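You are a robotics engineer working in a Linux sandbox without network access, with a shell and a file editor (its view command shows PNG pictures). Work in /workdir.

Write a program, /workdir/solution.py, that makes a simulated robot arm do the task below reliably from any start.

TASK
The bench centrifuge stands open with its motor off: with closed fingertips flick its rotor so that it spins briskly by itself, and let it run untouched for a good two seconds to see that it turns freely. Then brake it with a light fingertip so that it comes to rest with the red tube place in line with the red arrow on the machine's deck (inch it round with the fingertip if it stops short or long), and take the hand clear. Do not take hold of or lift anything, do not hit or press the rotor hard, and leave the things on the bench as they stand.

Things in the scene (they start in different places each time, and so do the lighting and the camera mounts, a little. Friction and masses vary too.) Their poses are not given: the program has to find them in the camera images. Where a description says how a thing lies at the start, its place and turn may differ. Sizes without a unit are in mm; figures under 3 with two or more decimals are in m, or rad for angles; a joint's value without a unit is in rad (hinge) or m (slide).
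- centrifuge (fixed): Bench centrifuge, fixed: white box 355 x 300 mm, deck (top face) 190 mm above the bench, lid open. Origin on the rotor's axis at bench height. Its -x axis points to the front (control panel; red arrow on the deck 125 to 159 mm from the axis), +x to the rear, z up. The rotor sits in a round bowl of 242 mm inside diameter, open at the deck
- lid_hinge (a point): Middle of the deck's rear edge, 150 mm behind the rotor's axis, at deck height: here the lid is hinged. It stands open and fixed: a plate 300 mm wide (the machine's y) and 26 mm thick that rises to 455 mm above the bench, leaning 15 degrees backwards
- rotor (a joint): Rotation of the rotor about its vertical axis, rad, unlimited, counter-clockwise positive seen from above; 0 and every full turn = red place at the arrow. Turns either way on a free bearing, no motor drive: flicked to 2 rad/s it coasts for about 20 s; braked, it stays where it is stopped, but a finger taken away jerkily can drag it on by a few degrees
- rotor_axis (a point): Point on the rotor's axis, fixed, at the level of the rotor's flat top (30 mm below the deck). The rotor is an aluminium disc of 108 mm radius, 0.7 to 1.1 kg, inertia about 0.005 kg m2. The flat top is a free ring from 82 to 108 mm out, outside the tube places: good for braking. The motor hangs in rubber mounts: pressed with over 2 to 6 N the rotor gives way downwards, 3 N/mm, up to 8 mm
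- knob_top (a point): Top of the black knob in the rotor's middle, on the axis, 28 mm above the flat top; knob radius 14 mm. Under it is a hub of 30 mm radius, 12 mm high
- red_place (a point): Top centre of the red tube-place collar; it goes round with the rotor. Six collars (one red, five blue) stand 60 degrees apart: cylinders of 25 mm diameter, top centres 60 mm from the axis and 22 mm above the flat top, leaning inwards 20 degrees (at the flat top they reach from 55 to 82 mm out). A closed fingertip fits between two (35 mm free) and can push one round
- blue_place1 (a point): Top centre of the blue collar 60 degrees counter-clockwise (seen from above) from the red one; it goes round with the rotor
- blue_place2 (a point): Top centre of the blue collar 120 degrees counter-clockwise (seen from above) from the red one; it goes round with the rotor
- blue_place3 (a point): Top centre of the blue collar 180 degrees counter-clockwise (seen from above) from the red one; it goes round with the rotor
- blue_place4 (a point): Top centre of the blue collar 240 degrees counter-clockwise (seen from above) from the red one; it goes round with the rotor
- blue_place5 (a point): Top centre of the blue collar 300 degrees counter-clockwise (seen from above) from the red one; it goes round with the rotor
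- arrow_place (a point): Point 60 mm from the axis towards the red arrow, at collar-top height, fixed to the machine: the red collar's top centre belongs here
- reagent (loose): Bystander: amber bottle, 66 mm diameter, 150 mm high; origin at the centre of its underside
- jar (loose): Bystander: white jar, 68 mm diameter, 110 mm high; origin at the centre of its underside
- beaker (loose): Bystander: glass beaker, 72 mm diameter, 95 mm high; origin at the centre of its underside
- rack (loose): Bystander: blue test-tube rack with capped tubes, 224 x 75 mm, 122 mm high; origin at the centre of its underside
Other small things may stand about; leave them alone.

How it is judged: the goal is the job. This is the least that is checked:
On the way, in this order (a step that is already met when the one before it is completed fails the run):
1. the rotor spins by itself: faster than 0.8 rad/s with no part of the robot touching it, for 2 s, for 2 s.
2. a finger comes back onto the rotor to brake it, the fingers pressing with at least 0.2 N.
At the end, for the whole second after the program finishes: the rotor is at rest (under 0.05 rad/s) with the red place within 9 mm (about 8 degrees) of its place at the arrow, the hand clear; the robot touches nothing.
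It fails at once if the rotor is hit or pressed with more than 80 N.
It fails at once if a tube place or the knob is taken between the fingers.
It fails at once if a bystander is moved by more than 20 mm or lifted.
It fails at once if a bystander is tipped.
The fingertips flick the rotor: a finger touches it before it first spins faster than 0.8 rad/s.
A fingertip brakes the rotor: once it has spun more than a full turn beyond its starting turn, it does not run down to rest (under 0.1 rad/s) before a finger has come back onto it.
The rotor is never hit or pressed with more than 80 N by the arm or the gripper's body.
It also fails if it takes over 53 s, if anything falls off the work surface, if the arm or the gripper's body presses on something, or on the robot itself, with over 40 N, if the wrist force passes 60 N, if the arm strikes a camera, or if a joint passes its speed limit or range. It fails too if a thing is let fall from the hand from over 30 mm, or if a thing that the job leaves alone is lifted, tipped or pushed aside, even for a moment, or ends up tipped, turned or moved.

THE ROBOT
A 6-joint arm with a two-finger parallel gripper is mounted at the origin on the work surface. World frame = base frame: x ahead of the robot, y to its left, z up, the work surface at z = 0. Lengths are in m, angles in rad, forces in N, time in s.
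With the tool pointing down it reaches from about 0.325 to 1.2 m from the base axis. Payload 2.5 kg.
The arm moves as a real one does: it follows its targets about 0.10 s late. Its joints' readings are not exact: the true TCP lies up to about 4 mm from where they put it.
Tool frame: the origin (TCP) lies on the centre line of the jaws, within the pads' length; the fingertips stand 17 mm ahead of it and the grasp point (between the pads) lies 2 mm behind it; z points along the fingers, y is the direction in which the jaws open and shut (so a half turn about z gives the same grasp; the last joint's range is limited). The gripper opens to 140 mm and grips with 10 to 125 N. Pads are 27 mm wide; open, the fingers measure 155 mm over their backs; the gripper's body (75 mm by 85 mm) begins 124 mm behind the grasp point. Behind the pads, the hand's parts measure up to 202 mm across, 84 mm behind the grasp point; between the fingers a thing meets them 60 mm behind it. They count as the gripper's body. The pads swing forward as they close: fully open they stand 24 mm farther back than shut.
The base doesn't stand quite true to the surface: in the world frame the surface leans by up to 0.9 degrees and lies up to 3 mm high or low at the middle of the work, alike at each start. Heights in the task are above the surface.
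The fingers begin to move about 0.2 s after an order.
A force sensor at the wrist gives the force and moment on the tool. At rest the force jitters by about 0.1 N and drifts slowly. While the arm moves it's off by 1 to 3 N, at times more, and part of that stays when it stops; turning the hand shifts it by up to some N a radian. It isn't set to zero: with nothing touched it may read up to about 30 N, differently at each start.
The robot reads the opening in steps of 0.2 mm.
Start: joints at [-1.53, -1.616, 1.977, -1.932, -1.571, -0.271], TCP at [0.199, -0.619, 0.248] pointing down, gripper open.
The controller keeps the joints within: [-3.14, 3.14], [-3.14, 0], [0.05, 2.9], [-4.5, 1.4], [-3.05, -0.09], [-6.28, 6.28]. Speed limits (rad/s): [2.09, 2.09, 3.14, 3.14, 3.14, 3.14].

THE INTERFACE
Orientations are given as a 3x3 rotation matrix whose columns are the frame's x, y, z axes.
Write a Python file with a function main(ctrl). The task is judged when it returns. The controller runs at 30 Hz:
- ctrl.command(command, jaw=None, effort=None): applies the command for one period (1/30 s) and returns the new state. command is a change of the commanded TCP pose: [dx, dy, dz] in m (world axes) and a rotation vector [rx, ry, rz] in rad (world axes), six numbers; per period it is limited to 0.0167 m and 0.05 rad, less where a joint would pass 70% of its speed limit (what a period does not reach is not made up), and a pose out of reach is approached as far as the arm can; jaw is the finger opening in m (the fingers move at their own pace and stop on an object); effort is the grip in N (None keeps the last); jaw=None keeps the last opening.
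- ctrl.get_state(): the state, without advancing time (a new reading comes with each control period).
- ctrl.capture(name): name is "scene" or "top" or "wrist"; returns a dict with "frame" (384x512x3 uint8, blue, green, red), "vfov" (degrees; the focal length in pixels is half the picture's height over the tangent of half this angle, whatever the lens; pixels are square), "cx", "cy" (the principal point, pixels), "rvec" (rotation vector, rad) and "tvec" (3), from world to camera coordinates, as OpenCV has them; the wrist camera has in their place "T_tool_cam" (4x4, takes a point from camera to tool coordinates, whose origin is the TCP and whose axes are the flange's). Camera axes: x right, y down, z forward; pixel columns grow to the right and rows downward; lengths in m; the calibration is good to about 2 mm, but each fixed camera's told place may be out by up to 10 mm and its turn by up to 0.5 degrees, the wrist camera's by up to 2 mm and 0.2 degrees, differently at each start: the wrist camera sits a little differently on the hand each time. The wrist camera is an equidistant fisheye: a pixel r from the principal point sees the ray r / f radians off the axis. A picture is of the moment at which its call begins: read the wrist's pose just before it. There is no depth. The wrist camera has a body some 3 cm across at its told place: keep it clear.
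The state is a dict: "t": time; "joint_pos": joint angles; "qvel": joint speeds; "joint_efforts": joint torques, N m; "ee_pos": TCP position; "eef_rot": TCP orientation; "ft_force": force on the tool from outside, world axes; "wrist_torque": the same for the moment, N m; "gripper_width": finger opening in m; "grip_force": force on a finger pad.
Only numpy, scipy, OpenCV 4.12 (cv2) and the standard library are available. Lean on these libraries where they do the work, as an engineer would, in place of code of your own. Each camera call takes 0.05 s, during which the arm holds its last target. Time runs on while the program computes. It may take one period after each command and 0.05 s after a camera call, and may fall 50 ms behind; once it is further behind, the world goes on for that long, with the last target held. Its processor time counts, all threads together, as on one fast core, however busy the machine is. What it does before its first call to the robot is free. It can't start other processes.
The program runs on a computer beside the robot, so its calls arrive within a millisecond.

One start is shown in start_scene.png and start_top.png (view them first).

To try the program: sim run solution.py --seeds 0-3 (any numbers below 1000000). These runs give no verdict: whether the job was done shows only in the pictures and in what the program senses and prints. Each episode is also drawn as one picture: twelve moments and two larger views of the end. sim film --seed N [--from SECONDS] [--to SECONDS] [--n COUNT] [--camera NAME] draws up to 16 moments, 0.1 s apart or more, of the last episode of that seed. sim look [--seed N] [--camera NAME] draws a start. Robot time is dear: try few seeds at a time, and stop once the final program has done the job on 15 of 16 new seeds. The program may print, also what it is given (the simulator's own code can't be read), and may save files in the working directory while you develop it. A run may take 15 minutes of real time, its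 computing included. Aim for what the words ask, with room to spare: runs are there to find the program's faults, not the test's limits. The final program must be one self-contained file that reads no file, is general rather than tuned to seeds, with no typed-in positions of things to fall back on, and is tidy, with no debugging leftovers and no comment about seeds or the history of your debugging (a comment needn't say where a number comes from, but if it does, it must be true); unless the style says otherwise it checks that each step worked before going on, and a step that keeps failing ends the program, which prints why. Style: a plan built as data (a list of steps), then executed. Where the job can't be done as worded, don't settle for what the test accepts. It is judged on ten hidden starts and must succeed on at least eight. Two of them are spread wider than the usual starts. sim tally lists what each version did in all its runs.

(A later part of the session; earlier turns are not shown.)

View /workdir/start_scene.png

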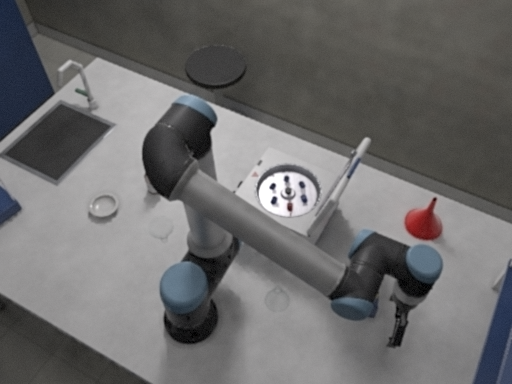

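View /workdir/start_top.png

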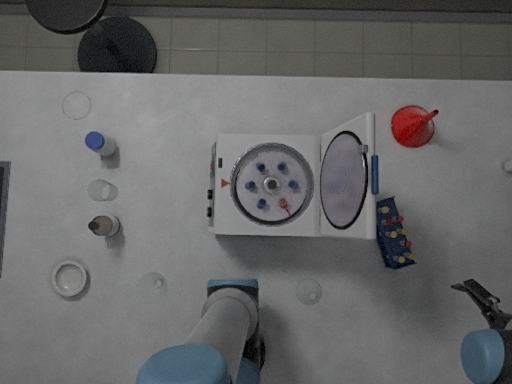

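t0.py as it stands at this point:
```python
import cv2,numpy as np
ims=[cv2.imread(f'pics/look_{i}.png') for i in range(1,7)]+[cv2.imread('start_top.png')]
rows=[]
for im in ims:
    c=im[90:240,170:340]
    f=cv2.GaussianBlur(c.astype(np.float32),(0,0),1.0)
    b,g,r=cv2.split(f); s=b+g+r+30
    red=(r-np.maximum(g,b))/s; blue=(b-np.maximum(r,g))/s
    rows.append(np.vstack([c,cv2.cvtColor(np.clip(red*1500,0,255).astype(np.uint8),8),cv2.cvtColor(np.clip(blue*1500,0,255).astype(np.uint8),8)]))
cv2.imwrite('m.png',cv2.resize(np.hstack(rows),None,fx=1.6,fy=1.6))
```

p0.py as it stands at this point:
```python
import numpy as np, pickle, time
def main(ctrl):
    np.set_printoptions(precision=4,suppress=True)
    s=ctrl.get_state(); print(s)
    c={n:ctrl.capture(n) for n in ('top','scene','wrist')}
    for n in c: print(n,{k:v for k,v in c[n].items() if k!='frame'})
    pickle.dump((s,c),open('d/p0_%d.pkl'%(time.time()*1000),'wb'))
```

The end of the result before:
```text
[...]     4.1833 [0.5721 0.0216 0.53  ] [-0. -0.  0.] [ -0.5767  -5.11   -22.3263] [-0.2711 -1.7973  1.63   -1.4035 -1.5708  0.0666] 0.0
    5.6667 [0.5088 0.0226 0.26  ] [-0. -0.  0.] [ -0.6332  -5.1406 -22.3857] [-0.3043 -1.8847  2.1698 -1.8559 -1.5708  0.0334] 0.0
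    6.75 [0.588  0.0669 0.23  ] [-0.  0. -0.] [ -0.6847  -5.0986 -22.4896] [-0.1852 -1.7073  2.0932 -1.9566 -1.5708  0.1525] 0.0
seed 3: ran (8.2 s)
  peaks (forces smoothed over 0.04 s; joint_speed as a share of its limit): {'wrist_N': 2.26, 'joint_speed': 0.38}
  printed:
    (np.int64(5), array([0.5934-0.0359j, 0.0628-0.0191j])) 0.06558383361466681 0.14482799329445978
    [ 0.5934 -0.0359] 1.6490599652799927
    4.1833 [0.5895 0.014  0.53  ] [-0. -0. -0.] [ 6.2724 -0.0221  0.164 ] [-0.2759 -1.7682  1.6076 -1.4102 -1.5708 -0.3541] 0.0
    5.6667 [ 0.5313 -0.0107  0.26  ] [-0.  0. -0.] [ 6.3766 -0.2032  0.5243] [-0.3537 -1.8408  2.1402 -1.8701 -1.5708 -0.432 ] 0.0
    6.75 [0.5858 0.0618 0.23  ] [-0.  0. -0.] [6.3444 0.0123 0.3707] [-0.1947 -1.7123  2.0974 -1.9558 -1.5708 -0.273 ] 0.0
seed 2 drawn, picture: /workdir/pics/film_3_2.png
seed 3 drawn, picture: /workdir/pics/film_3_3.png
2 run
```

```bash
cd /workdir; python3 -c "
import pickle,glob,cv2,numpy as np
rows=[]
for f in sorted(glob.glob('d/p1*')):
  top,o,fr,pics,log=pickle.load(open(f,'rb'))
  rows.append(np.hstack([cv2.resize(c['frame'],None,fx=1.3,fy=1.3) for s,c in pics[:3]]))
rows.append(np.hstack([cv2.resize(c['frame'],None,fx=1.3,fy=1.3) for s,c in pics[2:5]]))
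cv2.imwrite('m.png',np.vstack(rows))
P=np.array([l[0] for l in log]);E=np.array([l[2]['ee_pos'] for l in log]);print(np.c_[[l[2]['t'] for l in log],P[:,2],E[:,2],[l[2]['ft_force'][2] for l in log]][:40].round(4))
"
```

View /workdir/m.png

View /workdir/pics/film_3_2.png

```text
[[  0.0833   0.2491   0.2482 -22.7734]
 [  0.1167   0.2518   0.2484 -23.3033]
 [  0.15     0.2561   0.2492 -24.1073]
 [  0.1833   0.2619   0.251  -24.3387]
 [  0.2167   0.2691   0.2542 -24.3796]
 [  0.25     0.2775   0.2589 -24.0746]
 [  0.2833   0.2871   0.265  -25.0237]
 [  0.3167   0.2976   0.2725 -25.5619]
 [  0.35     0.3091   0.2812 -24.9517]
 [  0.3833   0.3213   0.291  -25.2928]
 [  0.4167   0.3341   0.3018 -25.9004]
 [  0.45     0.3474   0.3134 -24.9343]
 [  0.4833   0.3611   0.3258 -23.8581]
 [  0.5167   0.375    0.3387 -24.1716]
 [  0.55     0.3891   0.3521 -22.6332]
 [  0.5833   0.4032   0.3658 -22.7127]
 [  0.6167   0.4171   0.3797 -23.1264]
 [  0.65     0.4308   0.3938 -22.3862]
 [  0.6833   0.4441   0.4078 -21.8023]
 [  0.7167   0.4569   0.4216 -21.3751]
 [  0.75     0.4691   0.4351 -22.3367]
 [  0.7833   0.4806   0.4482 -21.0029]
 [  0.8167   0.4911   0.4607 -19.9404]
 [  0.85     0.5007   0.4726 -21.2799]
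 [  0.8833   0.5091   0.4837 -20.3717]
 [  0.9167   0.5163   0.4938 -20.9171]
 [  0.95     0.5221   0.5029 -20.6094]
 [  0.9833   0.5264   0.5109 -19.5279]
 [  1.0167   0.5291   0.5175 -19.9637]
 [  1.05     0.53     0.5227 -20.1497]
 [  1.0833   0.53     0.5264 -20.315 ]
 [  1.1167   0.53     0.5286 -20.4506]
 [  1.15     0.53     0.5296 -21.0399]
 [  1.1833   0.53     0.53   -22.3206]
 [  1.2167   0.53     0.53   -22.3074]
 [  1.25     0.53     0.5299 -22.7227]
 [  1.2833   0.53     0.5299 -22.5467]
 [  1.3167   0.53     0.5299 -22.7364]
 [  1.35     0.53     0.5299 -23.2274]
 [  1.3833   0.53     0.5298 -23.376 ]]
```

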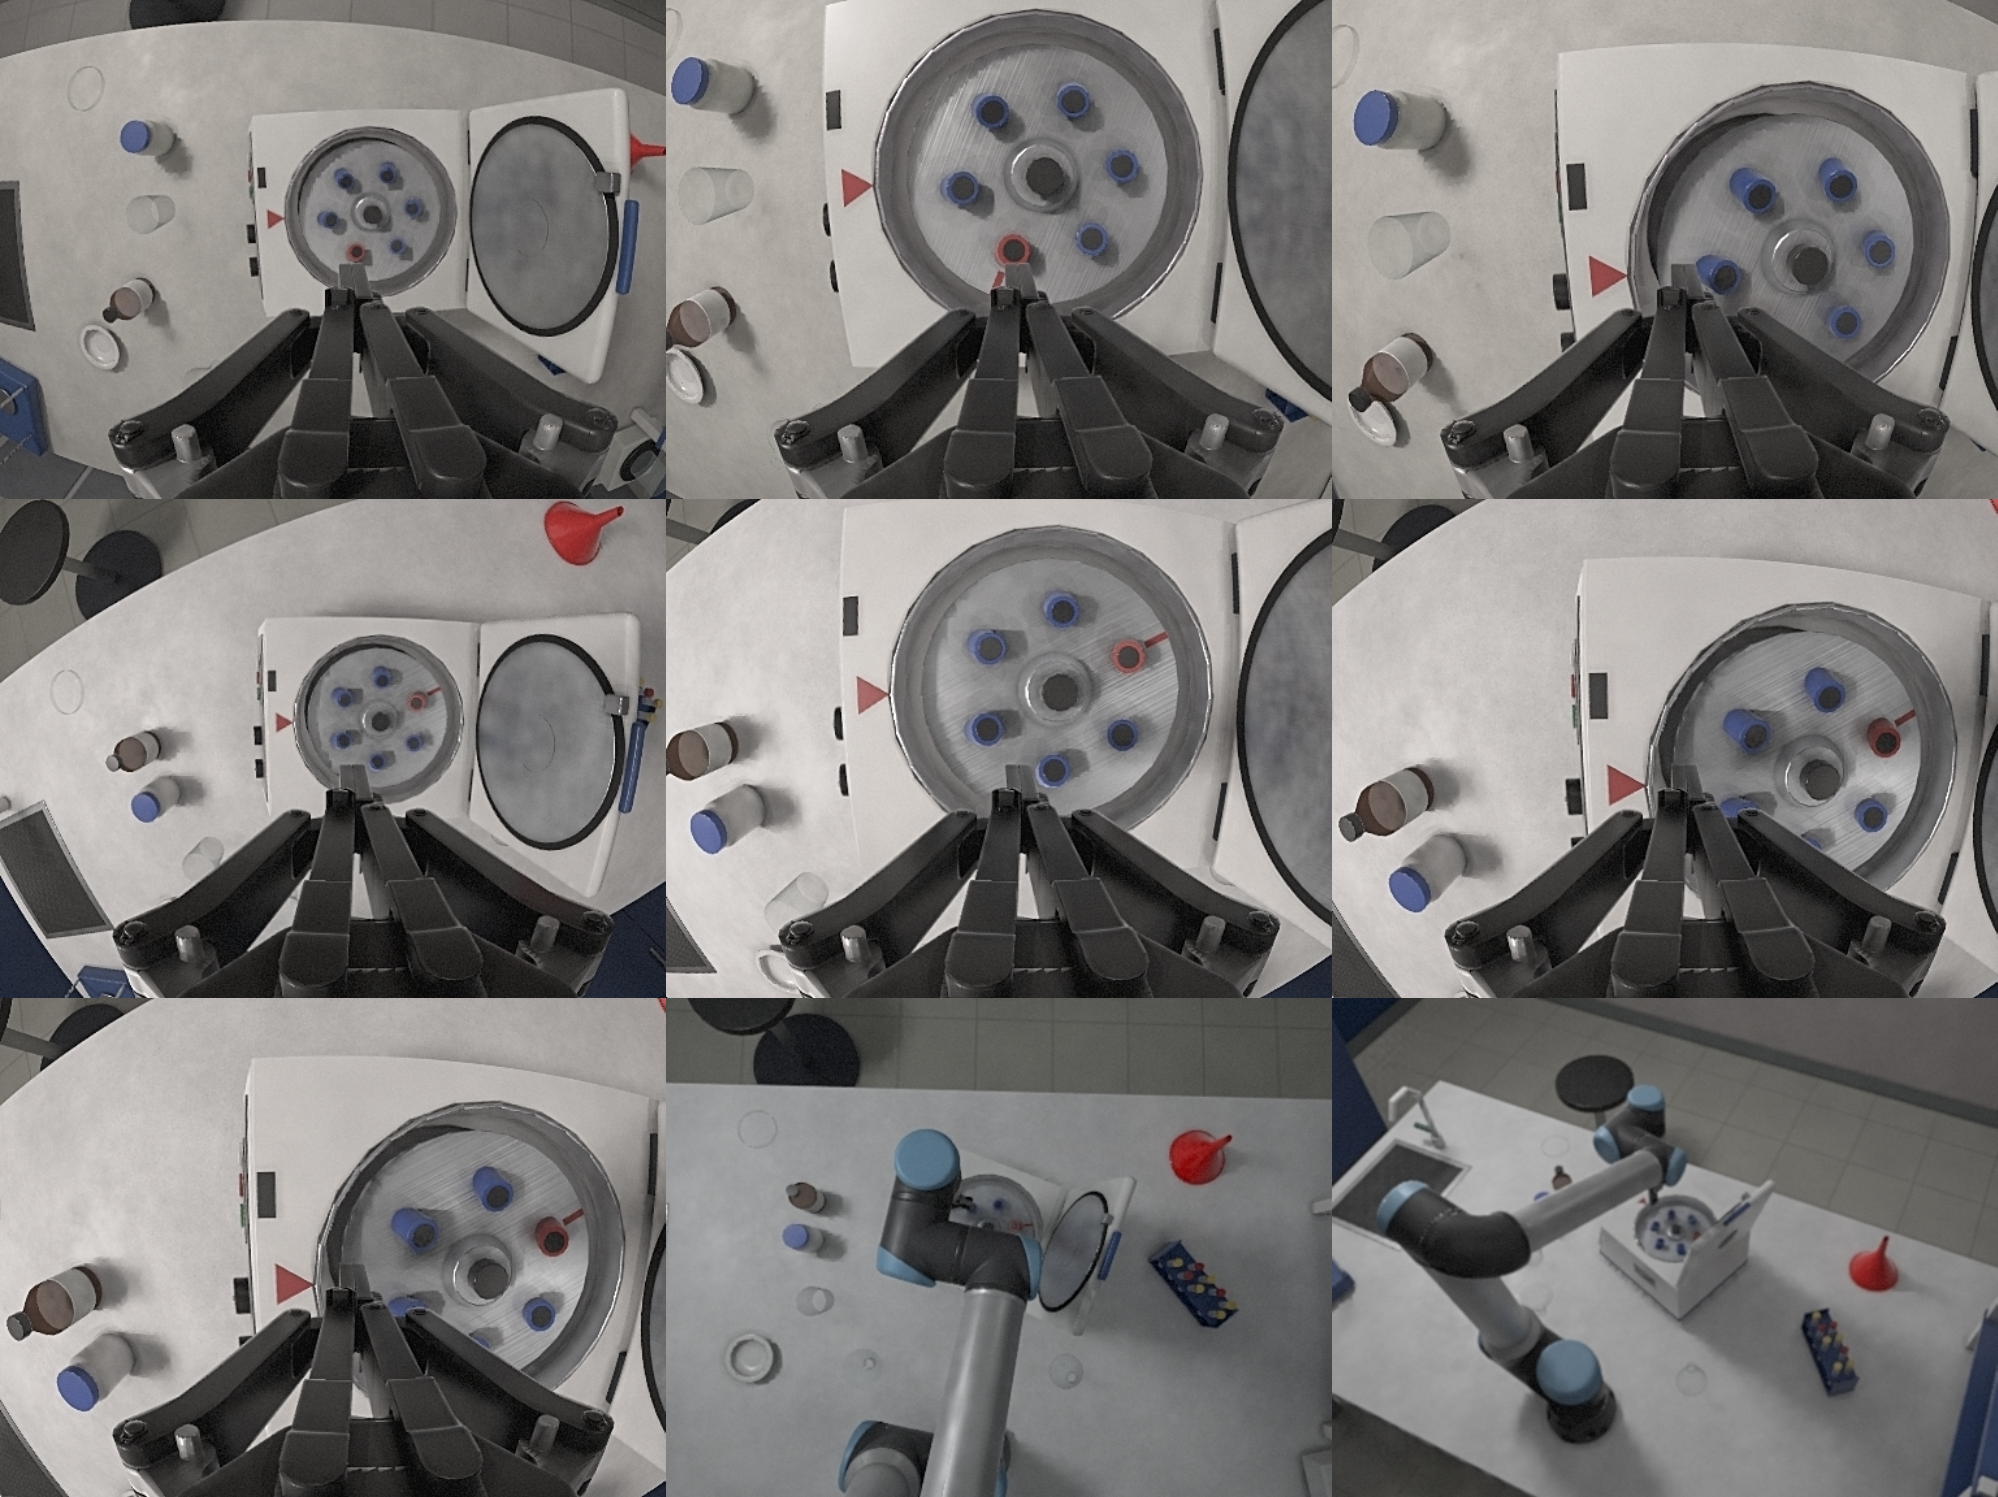

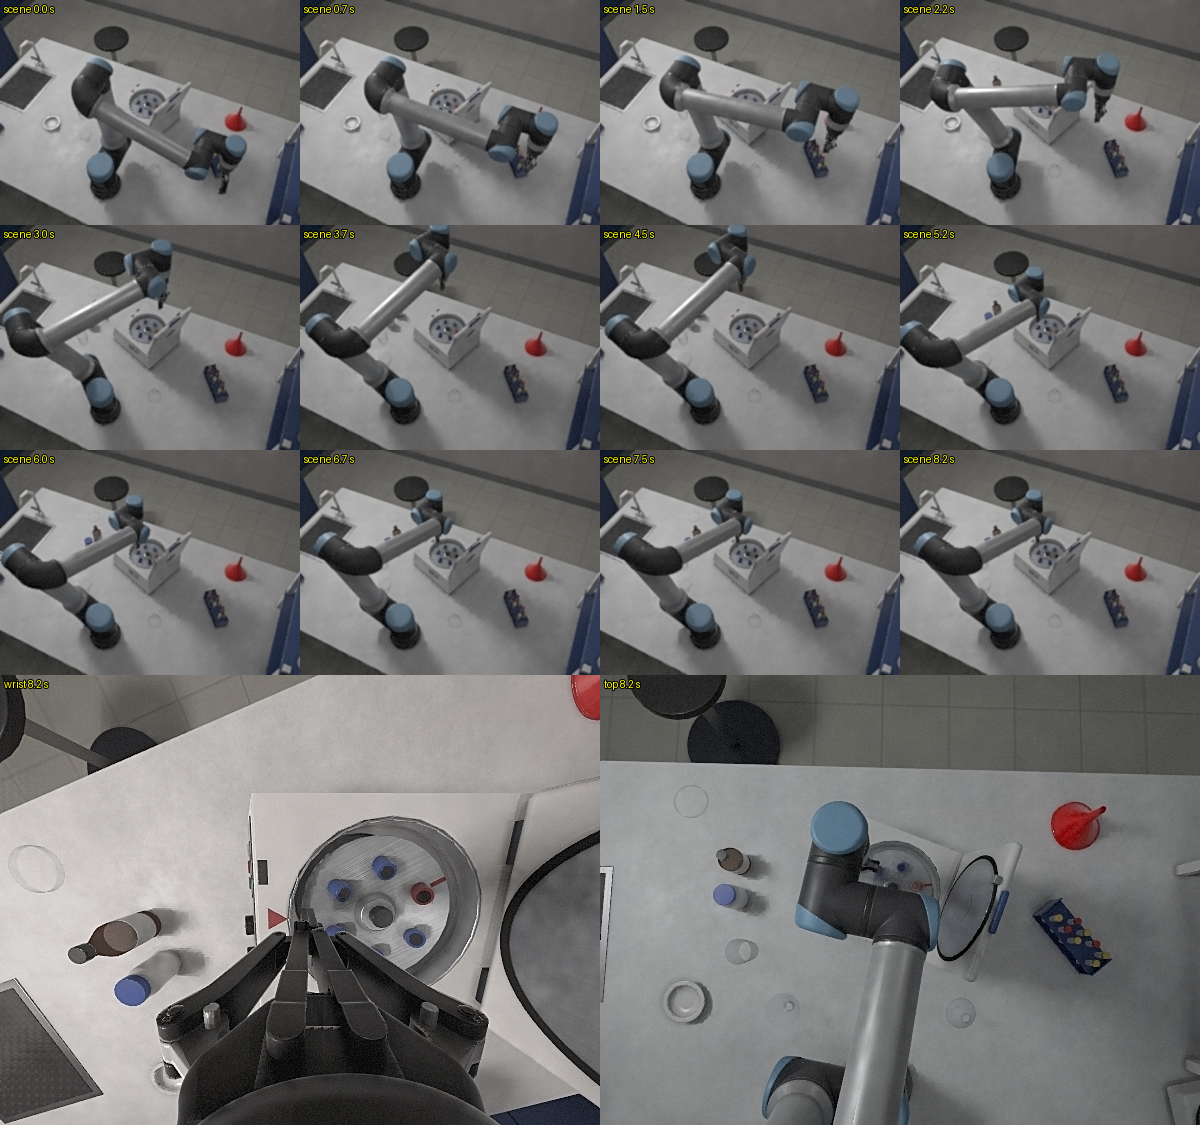

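```bash
cd /workdir; cat > t1.py <<'E'
import pickle,glob,cv2,numpy as np
def rect(s,c,o,z,h=110):
    T=np.array(c['T_tool_cam']);R=s['eef_rot']@T[:3,:3];p=s['ee_pos']+s['eef_rot']@T[:3,3]
    g=np.arange(-h,h+1)*1e-3;X,Y=np.meshgrid(o[0]+g,o[1]+g);q=(np.dstack([X,Y,X*0+z])-p)@R
    r=np.hypot(q[...,0],q[...,1]);k=192/np.tan(np.radians(c['vfov'])/2)*np.arctan2(r,q[...,2])/r
    return cv2.remap(c['frame'],np.float32(q[...,0]*k+c['cx']),np.float32(q[...,1]*k+c['cy']),cv2.INTER_LINEAR)
rows=[]
g=np.arange(-14,15);r=np.hypot(*np.meshgrid(g,g))
disc=np.float32(r<8);disc/=disc.sum();ring=np.float32((r>9.5)&(r<12.5));ring/=ring.sum()
for f in sorted(glob.glob('d/p1*')):
  top,o,fr,pics,log=pickle.load(open(f,'rb'))
  for s,c in pics[1:3]:
    im=rect(s,c,o,.182);F=np.float32(im);b,g_,r_=cv2.split(F);S=b+g_+r_+30
    V=np.log(F.max(2)+10);C=np.maximum(np.maximum(r_-np.maximum(g_,b),b-np.maximum(r_,g_)),0)/S
    a=cv2.filter2D(V,-1,ring-disc);cc=cv2.filter2D(C,-1,ring-disc)
    G=lambda x:cv2.cvtColor(np.uint8(np.clip(x,0,255)),8)
    rows.append(np.hstack([im,G(F.max(2)),G(C*1200),G(a*300),G(cc*2000)]))
cv2.imwrite('m.png',cv2.resize(np.vstack(rows),None,fx=1.7,fy=1.7))
# tool length from UR10e FK
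q=pics[2][0]['joint_pos'];print(0.1807-0.6127*np.sin(q[1])-0.57155*np.sin(q[1]+q[2])-pics[2][0]['ee_pos'][2])
E
python3 t1.py
```

View /workdir/m.png

```text
0.3426181879424635
```

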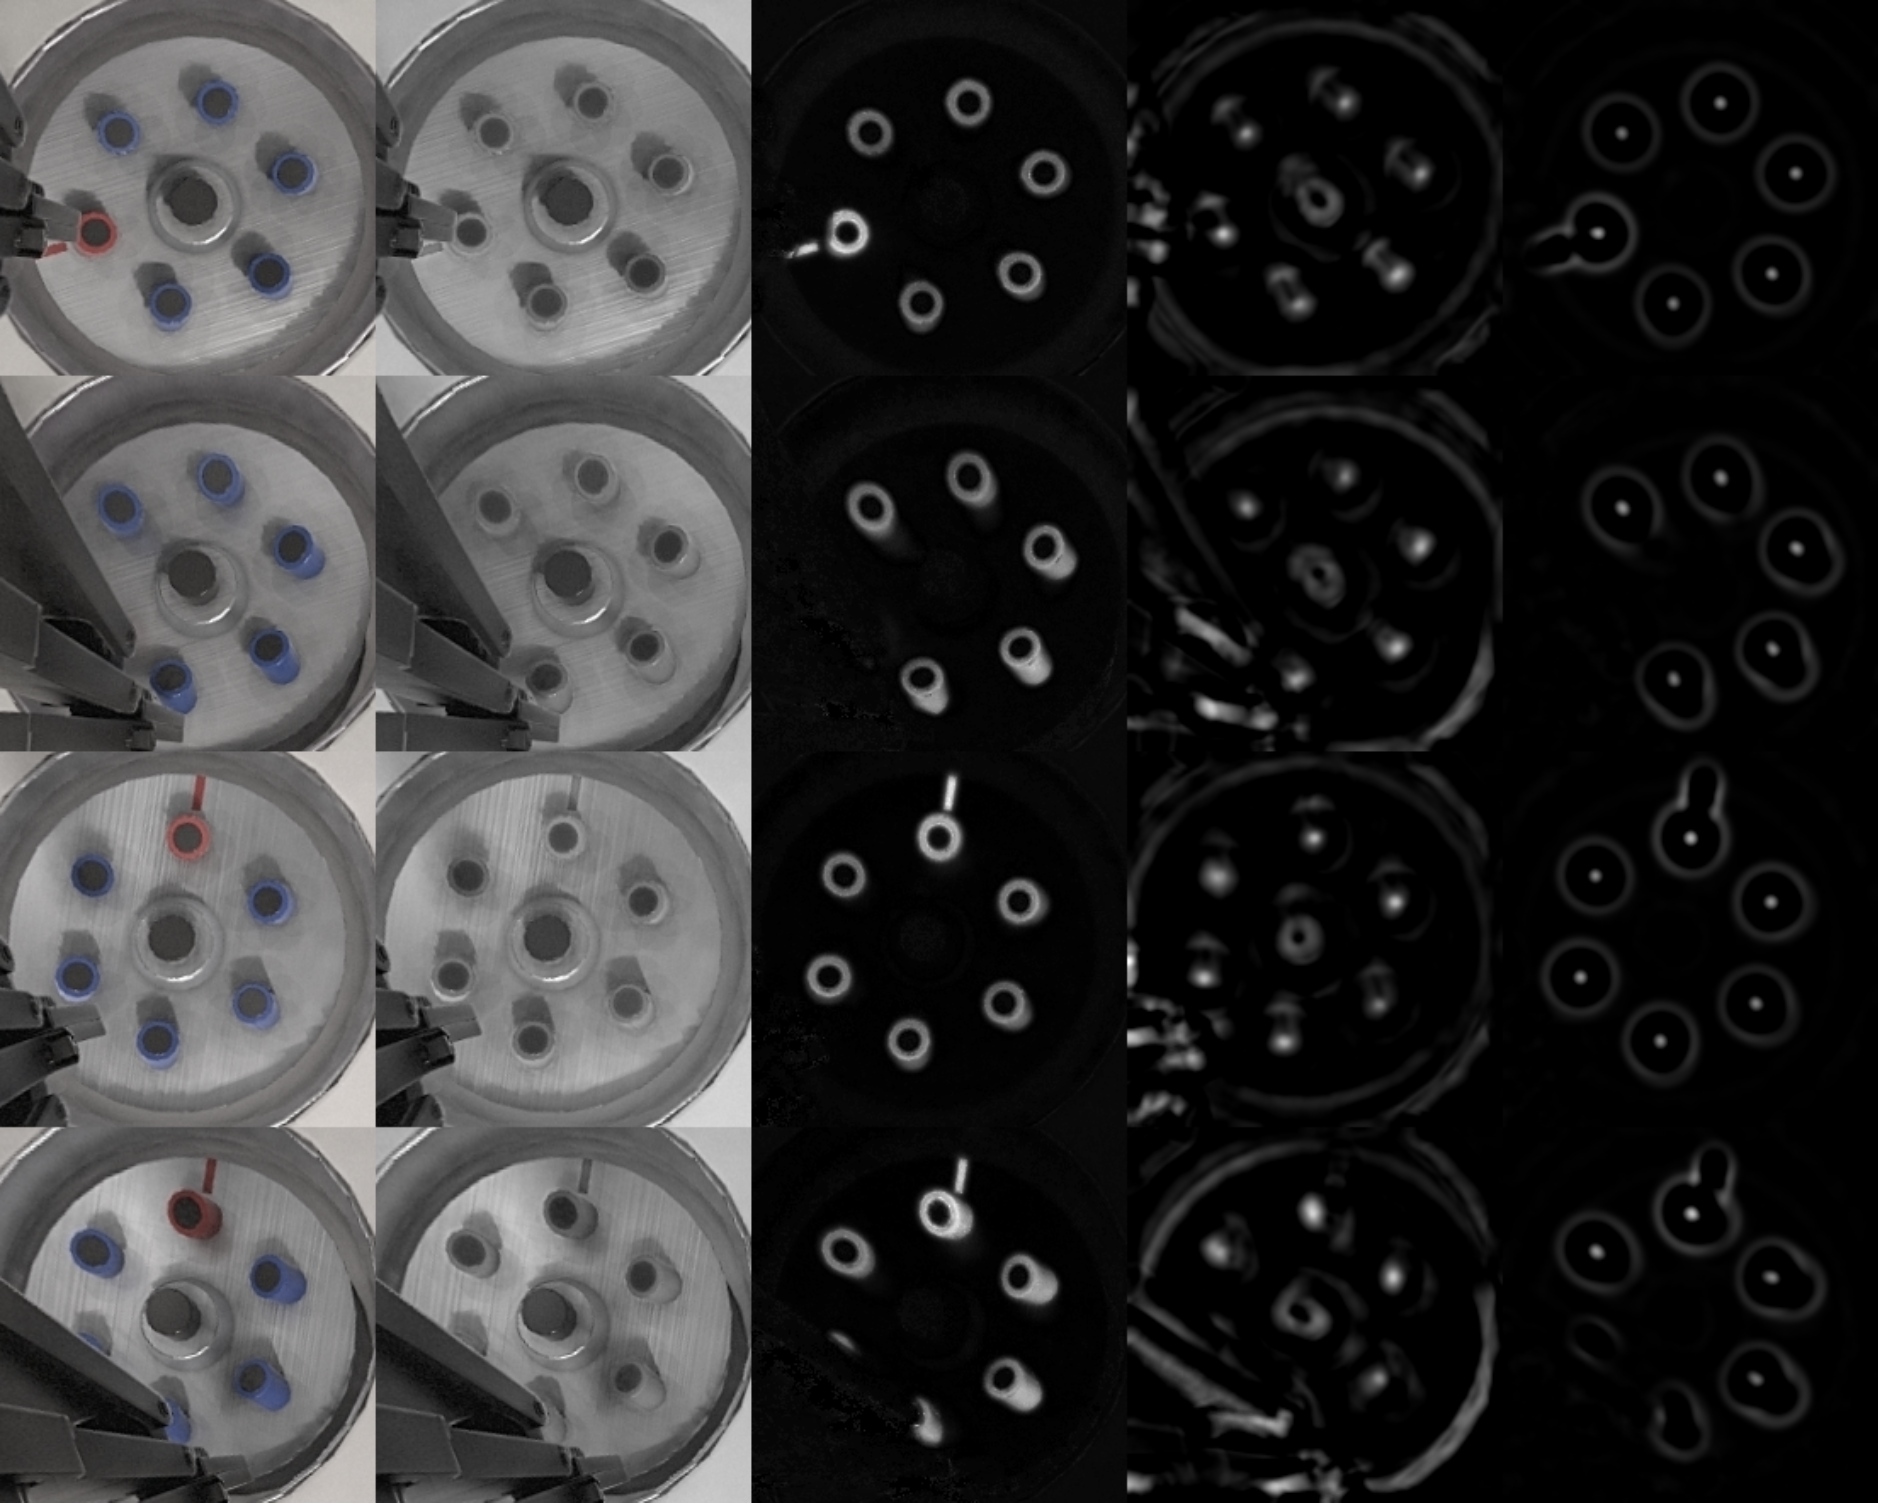

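```bash
cd /workdir; cat > solution.py <<'E'
"""Spin a centrifuge rotor with a fingertip, let it coast, and brake it with the red place at the arrow.

The closed fingertips only ever touch the free flat ring of the rotor, on the side of the arrow,
and drive it by friction. The top camera finds the machine, the wrist camera measures and tracks
the rotor, and the wrist force sensor finds the height of the ring.

Horizontal positions are complex numbers x + iy in the world frame. Angles round the rotor's axis
are counted from the arrow, counter-clockwise seen from above.
"""
from collections import namedtuple

import cv2
import numpy as np

# The machine (m).
DECK_Z = 0.190
COLLAR_TOP_Z = 0.182
COLLAR_HEIGHT = 0.022
COLLAR_CIRCLE = 0.060
ARROW_SPAN = (0.125, 0.159)
PITCH = np.pi / 3
HEXAGON = np.exp(1j * PITCH * np.arange(6))

# The robot.
DT = 1 / 30
LAG = 0.10                 # the arm follows its targets this late
TIP = 0.017                # the fingertips stand this far ahead of the TCP
GRIP = 40.0
BUMP_FORCE = 15.0          # a free move that meets this force is given up
TOUCH_FORCE = 1.2

# The job.
TRAVEL_Z = 0.53            # TCP height that takes the fingers over the open lid
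VIEW_Z = 0.26              # TCP height from which the whole rotor is seen
ENTRY_Z = 0.23             # TCP height at which the fingertips clear deck and knob
CLEAR_Z = 0.36
TRACK_RADIUS = 0.098       # the fingertips' track on the flat ring
HOVER = 0.006              # gap between fingertips and ring while the rotor runs
FLICK_SPEED = 2.6          # rad/s
FLICK_PRESS = 0.0012       # depth below first contact
LIGHT_PRESS = 0.0005
BRAKE_DESCENT = 0.020      # m/s
BRAKE_TIME = 0.03          # the rotor turns on for about this long under the fingertips
FREE_RUN = 4.5             # s
BRISK = 1.1                # rad/s, least speed at the end of the free run
ALIGNED = np.radians(2.5)
LONGEST_INCH = np.radians(60)
LAST_START = 45.0          # s, no step is begun after this time


class StepFailed(Exception):
    """A step's check did not hold; the text says why."""


def wrap(angle):
    return (angle + np.pi) % (2 * np.pi) - np.pi


def point(xy, z):
    return np.array([xy.real, xy.imag, z])


# ---------------------------------------------------------------- vision

class View:
    """A picture with the pose of the camera that took it."""

    def __init__(self, ctrl, name):
        state = ctrl.get_state()
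        shot = ctrl.capture(name)
        self.time = state["t"]
        self.frame = shot["frame"]
        self.focal = self.frame.shape[0] / 2 / np.tan(np.radians(shot["vfov"]) / 2)
        self.principal = shot["cx"], shot["cy"]
        self.fisheye = name == "wrist"
        if self.fisheye:
            mount = np.asarray(shot["T_tool_cam"])
            self.rot = state["eef_rot"] @ mount[:3, :3]
            self.pos = state["ee_pos"] + state["eef_rot"] @ mount[:3, 3]
        else:
            self.rot = cv2.Rodrigues(np.asarray(shot["rvec"], float))[0].T
            self.pos = -self.rot @ np.asarray(shot["tvec"])

    def spot_below(self, z):
        """Where the optical axis meets the level z."""
        hit = self.pos + self.rot[:, 2] * (z - self.pos[2]) / self.rot[2, 2]
        return complex(hit[0], hit[1])

    def colour_maps(self, centre, z, reach, cell):
        """Redness and blueness on a square grid at level z, and the grid's positions."""
        ticks = np.arange(-round(reach / cell), round(reach / cell) + 1) * cell
        grid = centre + ticks[None, :] + 1j * ticks[:, None]
        rays = (np.dstack([grid.real, grid.imag, np.full(grid.shape, z)]) - self.pos) @ self.rot
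        if self.fisheye:
            off_axis = np.hypot(rays[..., 0], rays[..., 1]) + 1e-12
            gain = self.focal * np.arctan2(off_axis, rays[..., 2]) / off_axis
        else:
            gain = self.focal / rays[..., 2]
        u, v = (np.float32(rays[..., i] * gain + self.principal[i]) for i in (0, 1))
        patch = np.float32(cv2.remap(self.frame, u, v, cv2.INTER_LINEAR))
        grey = np.median(patch[::4, ::4].reshape(-1, 3), axis=0) + 1
        b, g, r = cv2.split(patch * (grey.mean() / grey))
        total = b + g + r + 30
        red = np.maximum(r - np.maximum(g, b), 0) / total
        blue = np.maximum(b - np.maximum(g, r), 0) / total
        return red, blue, grid


def peaks(score, grid, floor):
    """Positions, finer than the grid, and heights of the local maxima above floor."""
    top = (score == cv2.dilate(score, np.ones((9, 9), np.uint8))) & (score > floor)
    rows, cols = np.nonzero(top[1:-1, 1:-1])
    rows, cols = rows + 1, cols + 1
    height = score[rows, cols]

    def shift(before, after):
        return 0.5 * (after - before) / (2 * height - before - after + 1e-9)

    offset = (shift(score[rows, cols - 1], score[rows, cols + 1])
              + 1j * shift(score[rows - 1, cols], score[rows + 1, cols]))
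    return grid[rows, cols] + offset * abs(grid[0, 1] - grid[0, 0]), height


def blobs(colour, grid):
    """Coloured spots some 25 mm across, on a 3 mm grid."""
    score = cv2.GaussianBlur(colour, (0, 0), 2) - cv2.GaussianBlur(colour, (0, 0), 6)
    return peaks(score, grid, 0.008)


def mouths(colour, grid):
    """Centres of the collar tops, coloured rings round a dark hole, on a 1 mm grid."""
    radius = np.hypot(*np.mgrid[-12:13, -12:13])
    hole, rim = np.float32(radius < 8), np.float32((radius > 9.5) & (radius < 12.5))
    inside = cv2.filter2D(colour, -1, hole / hole.sum())
    around = cv2.filter2D(colour, -1, rim / rim.sum())
    spread = np.sqrt(np.maximum(cv2.filter2D(colour ** 2, -1, rim / rim.sum()) - around ** 2, 0))
    return peaks(around - inside - 0.7 * spread, grid, 0.008)[0]


def fit_hexagon(spots, slack):
    """Centre, radius and number of matches of the collar hexagon that fits the spots best."""
    best, best_cost = (0j, 0.0, 0), np.inf
    side = abs(spots[:, None] - spots)
    for i, j in zip(*np.nonzero(abs(side - COLLAR_CIRCLE - 0.003) < slack + 0.005)):
        centre = spots[i] + (spots[j] - spots[i]) * HEXAGON[1]
        gaps = abs((centre + (spots[i] - centre) * HEXAGON)[:, None] - spots)
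        cost = np.minimum(gaps.min(axis=1), slack).sum()
        if cost < best_cost:
            found = gaps.min(axis=1) < slack
            model = np.c_[np.ones(6), HEXAGON][found]
            centre, spoke = np.linalg.lstsq(model, spots[gaps.argmin(axis=1)[found]], rcond=None)[0]
            best, best_cost = (centre, abs(spoke), int(found.sum())), cost
    return best


def find_arrow(view, axis, deck_z):
    """World heading of the red arrow as seen from the axis."""
    red, _, grid = view.colour_maps(axis, deck_z, 0.19, 0.003)
    spots, strength = blobs(red, grid)
    on_deck = abs(abs(spots - axis) - np.mean(ARROW_SPAN)) < 0.016
    if not on_deck.any():
        raise StepFailed("the red arrow is not to be seen")
    near = abs(grid - spots[on_deck][strength[on_deck].argmax()]) < 0.024
    weight = np.maximum(red[near] - 0.4 * red[near].max(), 0)
    return np.angle(np.average(grid[near], weights=weight) - axis)


def collars_on_circle(view, axis, z):
    """World headings of the visible red and blue collars round a known axis."""
    red, blue, grid = view.colour_maps(axis, z, 0.085, 0.001)
    spokes = [mouths(colour, grid) - axis for colour in (red, blue)]
    return [np.angle(s[abs(abs(s) - COLLAR_CIRCLE) < 0.005]) for s in spokes]


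def hexagon_phase(angles):
    """The turn, up to whole collar pitches, on which the collar angles agree; None if they do not."""
    if len(angles) < 2:
        return None
    mean = np.exp(6j * angles).mean()
    return np.angle(mean) / 6 if abs(mean) > 0.85 else None


class Track:
    """The turn of the coasting rotor over time, from collar sightings."""

    def __init__(self):
        self.times, self.turns = [], []
        self.red_votes = np.zeros(6, int)

    def add(self, time, red, blue):
        turn = hexagon_phase(np.r_[red, blue])
        if turn is None:
            return
        if self.times:
            expected = self.turns[-1] + self.recent_speed() * (time - self.times[-1])
            turn += PITCH * round((expected - turn) / PITCH)
        self.times.append(time)
        self.turns.append(turn)
        for angle in red:
            self.red_votes[round((angle - turn) / PITCH) % 6] += 1

    def recent_speed(self):
        if len(self.times) < 3:
            return FLICK_SPEED / 2
        return np.polyfit(self.times[-6:], self.turns[-6:], 1)[0]

    def red_angle(self):
        """The red place's angle as a polynomial in time, fitted to the latest sightings."""
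        if len(self.times) < 15:
            raise StepFailed("the collars could not be followed")
        angles = np.array(self.turns[-30:]) + PITCH * self.red_votes.argmax()
        return np.polynomial.Polynomial.fit(self.times[-30:], angles, 2)


# ---------------------------------------------------------------- motion

class Arm:
    """Moves the downward-pointing, closed hand by position and yaw."""

    def __init__(self, ctrl):
        self.ctrl = ctrl
        self.state = ctrl.get_state()
        self.adopt_pose()

    @property
    def time(self):
        return self.ctrl.get_state()["t"]

    def adopt_pose(self):
        self.pos = np.array(self.state["ee_pos"])
        self.yaw = np.arctan2(self.state["eef_rot"][1, 0], self.state["eef_rot"][0, 0])

    def step(self, pos, yaw):
        change = np.r_[pos - self.pos, 0, 0, wrap(yaw - self.yaw)]
        self.state = self.ctrl.command(change, jaw=0.0, effort=GRIP)
        self.pos, self.yaw = pos, yaw

    def hold(self, seconds):
        """Stand still; returns the mean force over the last few periods."""
        forces = []
        for _ in range(max(1, round(seconds / DT))):
            self.step(self.pos, self.yaw)
            forces.append(self.state["ft_force"])
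        return np.mean(forces[-4:], axis=0)

    def follow(self, path, seconds):
        """Run smoothly along path(0..1) -> (position, yaw), backing off from a bump."""
        start_force = np.array(self.state["ft_force"])
        passed = [(self.pos, self.yaw)]
        for u in np.linspace(0, 1, int(np.ceil(seconds / DT)) + 1)[1:]:
            passed.append(path(u * u * (3 - 2 * u)))
            self.step(*passed[-1])
            if np.linalg.norm(self.state["ft_force"] - start_force) > BUMP_FORCE:
                for pose in passed[-2:-12:-1]:
                    self.step(*pose)
                raise StepFailed("the hand met something on its way")

    def move(self, pos, yaw, speed=0.2):
        """Go straight to a pose at about the given mean speed."""
        start, start_yaw = self.pos, self.yaw
        turn = wrap(yaw - start_yaw)
        length = np.linalg.norm(pos - start)
        if length > 1e-5 or abs(turn) > 1e-4:
            seconds = max(length / speed, abs(turn) / 0.8, 2.0 * np.sqrt(length), 0.15)
            self.follow(lambda u: (start + u * (pos - start), start_yaw + u * turn), seconds)

    def move_z(self, z, speed=0.2):
        self.move(np.r_[self.pos[:2], z], self.yaw, speed)

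    def settle(self):
        """Wait for the arm to catch up, and check that it has."""
        self.hold(0.3)
        miss = np.linalg.norm(self.state["ee_pos"] - self.pos)
        if miss > 0.002:
            self.adopt_pose()
            raise StepFailed(f"the arm stopped {1000 * miss:.0f} mm from its target")


# ---------------------------------------------------------------- the job

class Job:
    """The steps of the plan and what they find out."""

    def __init__(self, ctrl):
        self.ctrl = ctrl
        self.arm = Arm(ctrl)
        self.axis = None        # the rotor's axis
        self.front = None       # world heading of the arrow
        self.collar_z = COLLAR_TOP_Z
        self.touch_z = None     # TCP height at which the fingertips meet the ring
        self.track = None
        self.error = None       # angle of the resting red place

    def ring_pose(self, angle, z, follow=1.0):
        """Fingertips on their track, thin side radial; the hand turns by follow * angle."""
        xy = self.axis + TRACK_RADIUS * np.exp(1j * (self.front + angle))
        return point(xy, z), self.front - np.pi / 2 + follow * angle

    def view_pose(self, z):
        """Wrist camera over the rotor, the hand a little towards the front, away from the lid."""
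        xy = self.axis + (0.03 + 0.075j) * np.exp(1j * self.front)
        return point(xy, z), self.front - np.pi / 2

    def leave_bowl(self):
        if self.arm.pos[2] < ENTRY_Z:
            self.arm.move_z(ENTRY_Z)

    def go_to_view(self):
        self.leave_bowl()
        self.arm.move(*self.view_pose(VIEW_Z))
        self.arm.settle()

    def go_over_ring(self, angle, z, follow=1.0):
        """Bring the fingertips to height z over the ring: from above, or along their track."""
        arm = self.arm
        if arm.pos[2] >= ENTRY_Z:
            arm.move(*self.ring_pose(angle, ENTRY_Z, follow))
            arm.move_z(z, speed=0.08)
        else:
            arm.move_z(z)
            start = wrap(np.angle(complex(*arm.pos[:2]) - self.axis) - self.front)
            start_yaw, turn = arm.yaw, wrap(self.ring_pose(angle, z, follow)[1] - arm.yaw)
            arm.follow(lambda u: (self.ring_pose(start + u * (angle - start), z)[0], start_yaw + u * turn),
                       0.2 + abs(angle - start))
        arm.settle()

    def feel_ring(self, lowest):
        """Sink slowly until the ring pushes back; returns the TCP height of first contact."""
        arm = self.arm
        free = arm.hold(0.2)[2]
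        heights, pushes = [], []
        while arm.pos[2] > lowest:
            arm.step(arm.pos - [0, 0, 0.005 * DT], arm.yaw)
            heights.append(arm.state["ee_pos"][2])
            pushes.append(arm.state["ft_force"][2] - free)
            drift = np.median(pushes[-12:-2]) if len(pushes) > 4 else 0.0
            if len(pushes) > 1 and min(pushes[-2:]) - drift > TOUCH_FORCE:
                return heights[-2]
        self.leave_bowl()
        raise StepFailed("the fingertips did not meet the rotor")

    def lift_off(self):
        """Take the fingertips off the ring slowly and straight up, so as not to drag it."""
        self.arm.move_z(self.touch_z + 0.0015, speed=0.004)
        self.arm.move_z(self.touch_z + HOVER)

    def sight_collars(self):
        """The time of a wrist picture and the angles of the red and blue collars in it."""
        self.arm.hold(DT)
        view = View(self.ctrl, "wrist")
        red, blue = collars_on_circle(view, self.axis, self.collar_z)
        return view.time, red - self.front, blue - self.front

    def read_red_place(self):
        """The red place's angle from the viewing pose."""
        for _ in range(3):
            _, red, blue = self.sight_collars()
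            turn = hexagon_phase(np.r_[red, blue])
            if turn is not None and len(red) == 1:
                return wrap(turn + PITCH * round((red[0] - turn) / PITCH))
            if turn is not None and len(blue) == 5:
                return np.angle(-np.exp(1j * blue).sum())
        raise StepFailed("the red place is not to be seen")

    def resting_angle(self):
        """The red place's angle once it has stopped changing."""
        self.go_to_view()
        angle = self.read_red_place()
        for _ in range(5):
            self.arm.hold(0.4)
            before, angle = angle, self.read_red_place()
            if abs(wrap(angle - before)) < 0.005:
                return angle
        raise StepFailed("the rotor is still turning")

    # The steps.

    def find_machine(self):
        view = View(self.ctrl, "top")
        z = COLLAR_TOP_Z - COLLAR_HEIGHT / 3
        _, blue, grid = view.colour_maps(view.spot_below(z), z, 0.48, 0.003)
        spots, strength = blobs(blue, grid)
        axis, _, count = fit_hexagon(spots[np.argsort(-strength)[:40]], 0.012)
        if count < 4:
            raise StepFailed("no ring of blue collars in the top picture")
        self.axis, self.front = axis, find_arrow(view, axis, DECK_Z)

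    def travel(self):
        self.arm.move_z(TRAVEL_Z, speed=0.28)
        self.arm.move(*self.view_pose(TRAVEL_Z), speed=0.28)
        self.arm.settle()
        if self.arm.state["gripper_width"] > 0.002:
            raise StepFailed("the fingers did not close")

    def measure_machine(self):
        self.go_to_view()
        view = View(self.ctrl, "wrist")
        red, blue, grid = view.colour_maps(self.axis, COLLAR_TOP_Z, 0.12, 0.001)
        centre, radius, count = fit_hexagon(np.r_[mouths(red, grid), mouths(blue, grid)], 0.004)
        if count < 4:
            raise StepFailed("too few collars in the wrist picture")
        # The hexagon's apparent size gives its distance from the camera.
        scale, eye = COLLAR_CIRCLE / radius, complex(*view.pos[:2])
        collar_z = view.pos[2] + (COLLAR_TOP_Z - view.pos[2]) * scale
        if abs(collar_z - COLLAR_TOP_Z) > 0.02:
            raise StepFailed("the collars are not at the height expected")
        axis = eye + (centre - eye) * scale
        self.front = find_arrow(view, axis, collar_z + DECK_Z - COLLAR_TOP_Z)
        self.axis, self.collar_z = axis, collar_z

    def find_ring_height(self):
        expected = self.collar_z - COLLAR_HEIGHT + TIP
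        self.go_over_ring(0.0, expected + 0.007)
        self.touch_z = self.feel_ring(expected - 0.008)
        self.lift_off()

    def flick(self):
        """Speed up along the ring under light pressure, rise at full speed, slow down in the air."""
        times = np.arange(1, 25) * DT
        speed = np.interp(times, [0, 0.27, 0.47, 0.73], [0, FLICK_SPEED, FLICK_SPEED, 0])
        angles = np.cumsum(speed) * DT
        start = -angles[-1] / 2
        heights = self.touch_z + np.interp(times, [0.30, 0.43], [-FLICK_PRESS, HOVER])
        follow = 0.5            # keeps the hand's turning within its speed limit
        self.go_over_ring(start, self.touch_z + HOVER, follow)
        free = self.arm.hold(0.15)[2]
        self.arm.move_z(self.touch_z - FLICK_PRESS, speed=0.015)
        if self.arm.hold(0.3)[2] - free < TOUCH_FORCE:
            self.lift_off()
            raise StepFailed("the fingertips do not press on the ring")
        for angle, z in zip(angles, heights):
            self.arm.step(*self.ring_pose(start + angle, z, follow))
        self.go_over_ring(0.0, self.touch_z + HOVER, follow)

    def watch_free_run(self):
        self.track = Track()
        end = self.arm.time + FREE_RUN
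        while self.arm.time < end:
            self.track.add(*self.sight_collars())
        speed = self.track.red_angle().deriv()(self.arm.time)
        if speed < BRISK:
            raise StepFailed(f"the rotor turns at only {speed:.2f} rad/s")
        if self.track.red_votes.max() < 3:
            raise StepFailed("the red place was not seen going round")
        print(f"free run: {FREE_RUN} s untouched, still turning at {speed:.2f} rad/s")

    def brake(self):
        """Time the fingertips to land on the ring as the red place comes up to the arrow."""
        arm = self.arm
        lead = HOVER / BRAKE_DESCENT + LAG + BRAKE_TIME
        free = arm.hold(0.15)[2]
        while True:
            red_angle = self.track.red_angle()
            ready = arm.time + lead
            speed = red_angle.deriv()(ready)
            wait = (-red_angle(ready)) % (2 * np.pi) / max(speed, 1e-3)
            if speed < 0.5:     # too slow to wait for another turn
                wait = 0.0
            if wait < 0.25:
                break
            self.track.add(*self.sight_collars())
            if arm.time > LAST_START:
                raise StepFailed("the red place did not come round")
        start = arm.time + wait
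        lowest = self.touch_z - LIGHT_PRESS
        while arm.pos[2] > lowest:
            sunk = BRAKE_DESCENT * max(arm.time + DT - start, 0)
            arm.step(np.r_[arm.pos[:2], max(self.touch_z + HOVER - sunk, lowest)], arm.yaw)
        while arm.hold(0.35)[2] - free < TOUCH_FORCE:
            if arm.pos[2] < self.touch_z - 0.003:
                raise StepFailed("the fingertips do not press on the ring")
            arm.move_z(arm.pos[2] - LIGHT_PRESS)
        arm.hold(0.4)
        self.lift_off()

    def align(self):
        """Check where the rotor rests, and inch it round if that is off the arrow."""
        if self.error is None:
            self.error = self.resting_angle()
            print(f"braked {np.degrees(self.error):+.1f} degrees from the arrow")
        if abs(self.error) > ALIGNED:
            stroke = np.clip(-self.error, -LONGEST_INCH, LONGEST_INCH)
            self.error = None
            self.go_over_ring(-stroke / 2, self.touch_z + 0.003)
            z = self.feel_ring(self.touch_z - 0.003) - LIGHT_PRESS - 0.001 * abs(stroke)
            self.arm.move_z(z)
            self.arm.follow(lambda u: self.ring_pose((u - 0.5) * stroke, z), 0.6 + 1.5 * abs(stroke))
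            self.arm.hold(0.4)
            self.lift_off()
            self.error = self.resting_angle()
            print(f"inched to {np.degrees(self.error):+.1f} degrees from the arrow")
        if abs(self.error) > ALIGNED:
            raise StepFailed(f"the red place is {np.degrees(self.error):+.1f} degrees from the arrow")

    def withdraw(self):
        self.leave_bowl()
        self.arm.move(*self.ring_pose(0.0, CLEAR_Z))
        self.arm.settle()


# A step that fails is tried again, from the step named in `back_to` if there is one.
Step = namedtuple("Step", "name action tries back_to", defaults=(None,))

PLAN = [
    Step("find the centrifuge", Job.find_machine, 3),
    Step("close the fingers and travel over it", Job.travel, 2),
    Step("measure rotor and arrow", Job.measure_machine, 3),
    Step("feel the ring's height", Job.find_ring_height, 2, "measure rotor and arrow"),
    Step("flick the rotor", Job.flick, 2, "feel the ring's height"),
    Step("watch it run freely", Job.watch_free_run, 3, "flick the rotor"),
    Step("brake it at the arrow", Job.brake, 1),
    Step("align the red place", Job.align, 5),
    Step("take the hand clear", Job.withdraw, 2),
]


def execute(plan, job):
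    """Run the plan; returns None if it went through, or else why it did not."""
    names = [step.name for step in plan]
    failures = [0] * len(plan)
    index = 0
    while index < len(plan):
        step = plan[index]
        if job.arm.time > LAST_START and step is not plan[-1]:
            return f"no time left to {step.name}"
        try:
            step.action(job)
            index += 1
        except StepFailed as reason:
            failures[index] += 1
            if failures[index] >= step.tries:
                return f"could not {step.name}: {reason}"
            print(f"{step.name}: {reason}; trying again")
            index = names.index(step.back_to or step.name)
    return None


def main(ctrl):
    job = Job(ctrl)
    trouble = execute(PLAN, job)
    if trouble is None:
        print(f"done: rotor at rest, red place {np.degrees(job.error):+.1f} degrees from the arrow")
        return
    print(f"stopped: {trouble}")
    try:
        job.leave_bowl()
    except StepFailed as reason:
        print(f"could not lift the hand: {reason}")
E
cat > mkdbg.sh <<'E'
sed 's/^def main(ctrl)/def real_main(ctrl)/' solution.py > dbg.py
cat >> dbg.py <<'X'

class Rec:
    def __init__(s,c): s.c=c; s.log=[]; s.pics=[]
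    def get_state(s): return s.c.get_state()
    def command(s,a,**k):
        r=s.c.command(a,**k); s.log.append((np.array(a),r)); return r
    def capture(s,n):
        st=s.c.get_state(); r=s.c.capture(n); s.pics.append((n,st,r)); return r
def main(ctrl):
    import pickle,time
    rec=Rec(ctrl); marks=[]; jobs=[]
    def wrapf(st):
        def f(job):
            jobs.append(job); marks.append((st.name,ctrl.get_state()['t'])); st.action(job)
        return st._replace(action=f)
    PLAN[:]=[wrapf(s) for s in PLAN]
    try: real_main(rec)
    finally:
        j=jobs[0]; info=dict(axis=j.axis,front=j.front,collar_z=j.collar_z,touch_z=j.touch_z,track=j.track and (j.track.times,j.track.turns,j.track.red_votes))
        fn='d/r_%.4f_%.4f.pkl'%(j.axis.real,j.axis.imag)
        print(fn,'front',np.degrees(j.front).round(1),'cz',j.collar_z,'touch err',j.touch_z and j.touch_z-(j.collar_z-.005),[round(m[1],1) for m in marks])
        pickle.dump((rec.log,rec.pics,marks,info),open(fn,'wb'))
X
E
cat > t2.py <<'E'
import pickle,glob,cv2,numpy as np,time
from solution import *
class C:
    def __init__(s,st,c): s.st,s.c=st,c
    def get_state(s): return s.st
    def capture(s,n): return s.c
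s,c=pickle.load(open(glob.glob('d/p0*')[0],'rb'));c=c['top']
for f in [f'pics/look_{i}.png' for i in range(1,7)]+['start_top.png']:
  c['frame']=cv2.imread(f);j=Job(C(s,c));t=time.time();j.find_machine();print(j.axis,j.front,time.time()-t)
for f in sorted(glob.glob('d/p1*')):
  top,o,fr,pics,log=pickle.load(open(f,'rb'))
  for s,c in pics[1:3]:
    j=Job(C(s,c));j.axis=complex(*o);j.go_to_view=lambda:0;t=time.time();j.measure_machine();t1=time.time()
    v=View(j.ctrl,'wrist');r,b=collars_on_circle(v,j.axis,j.collar_z);t2=time.time()
    print(o,fr,np.round(j.axis,4),j.front,j.collar_z,np.degrees(r).round(1),np.degrees(b).round(1),t1-t,t2-t1)
    red, blue, grid = v.colour_maps(j.axis,j.collar_z,.12,.001);print(len(mouths(red,grid)),len(mouths(blue,grid)))
E
python3 t2.py
```

```text
(0.5890512478828478-0.020060113491629047j) 1.723502002403422 0.032233238220214844
(0.5552233616071711-0.02536415530127542j) 1.2215951412386883 0.010057926177978516
(0.6186202113388414-0.055790567241579644j) 1.656708685420643 0.00937652587890625
(0.6027166857399042+0.05569180452350488j) 1.502584873878346 0.009426593780517578
(0.6648523192467249-0.10935831007773272j) 1.4343215455846858 0.009265661239624023
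(0.5588145294435359-0.039648192729935264j) 1.543805217399052 0.009567499160766602
(0.5347869986067075-0.09793428964452465j) 1.5581377165901245 0.01026463508605957
[ 0.59343377 -0.03589291] 1.6490599652799927 (0.5971-0.0265j) 1.690886357420342 0.18485045560325913 [163.1] [ -77.  -136.8  -17.    43.3  103.4] 0.03618431091308594 0.010758638381958008
1 5
[ 0.59343377 -0.03589291] 1.6490599652799927 (0.5985-0.0253j) 1.6925537470670442 0.186021924712657 [] [ -77.3 -136.7  -16.7   43.3  102.9] 0.03363680839538574 0.009953498840332031
0 5
[ 0.55548964 -0.02560499] 1.2330478162845226 (0.547-0.0252j) 1.2360015889033638 0.18396679377065012 [-81.6] [-141.5  -21.5  158.5   38.6   98.5] 0.035776376724243164 0.009531736373901367
1 5
[ 0.55548964 -0.02560499] 1.2330478162845226 (0.5484-0.0246j) 1.239559669758577 0.18412594044640285 [-81.2] [-141.4  -21.5   38.7] 0.032492637634277344 0.009903669357299805
2 3
```

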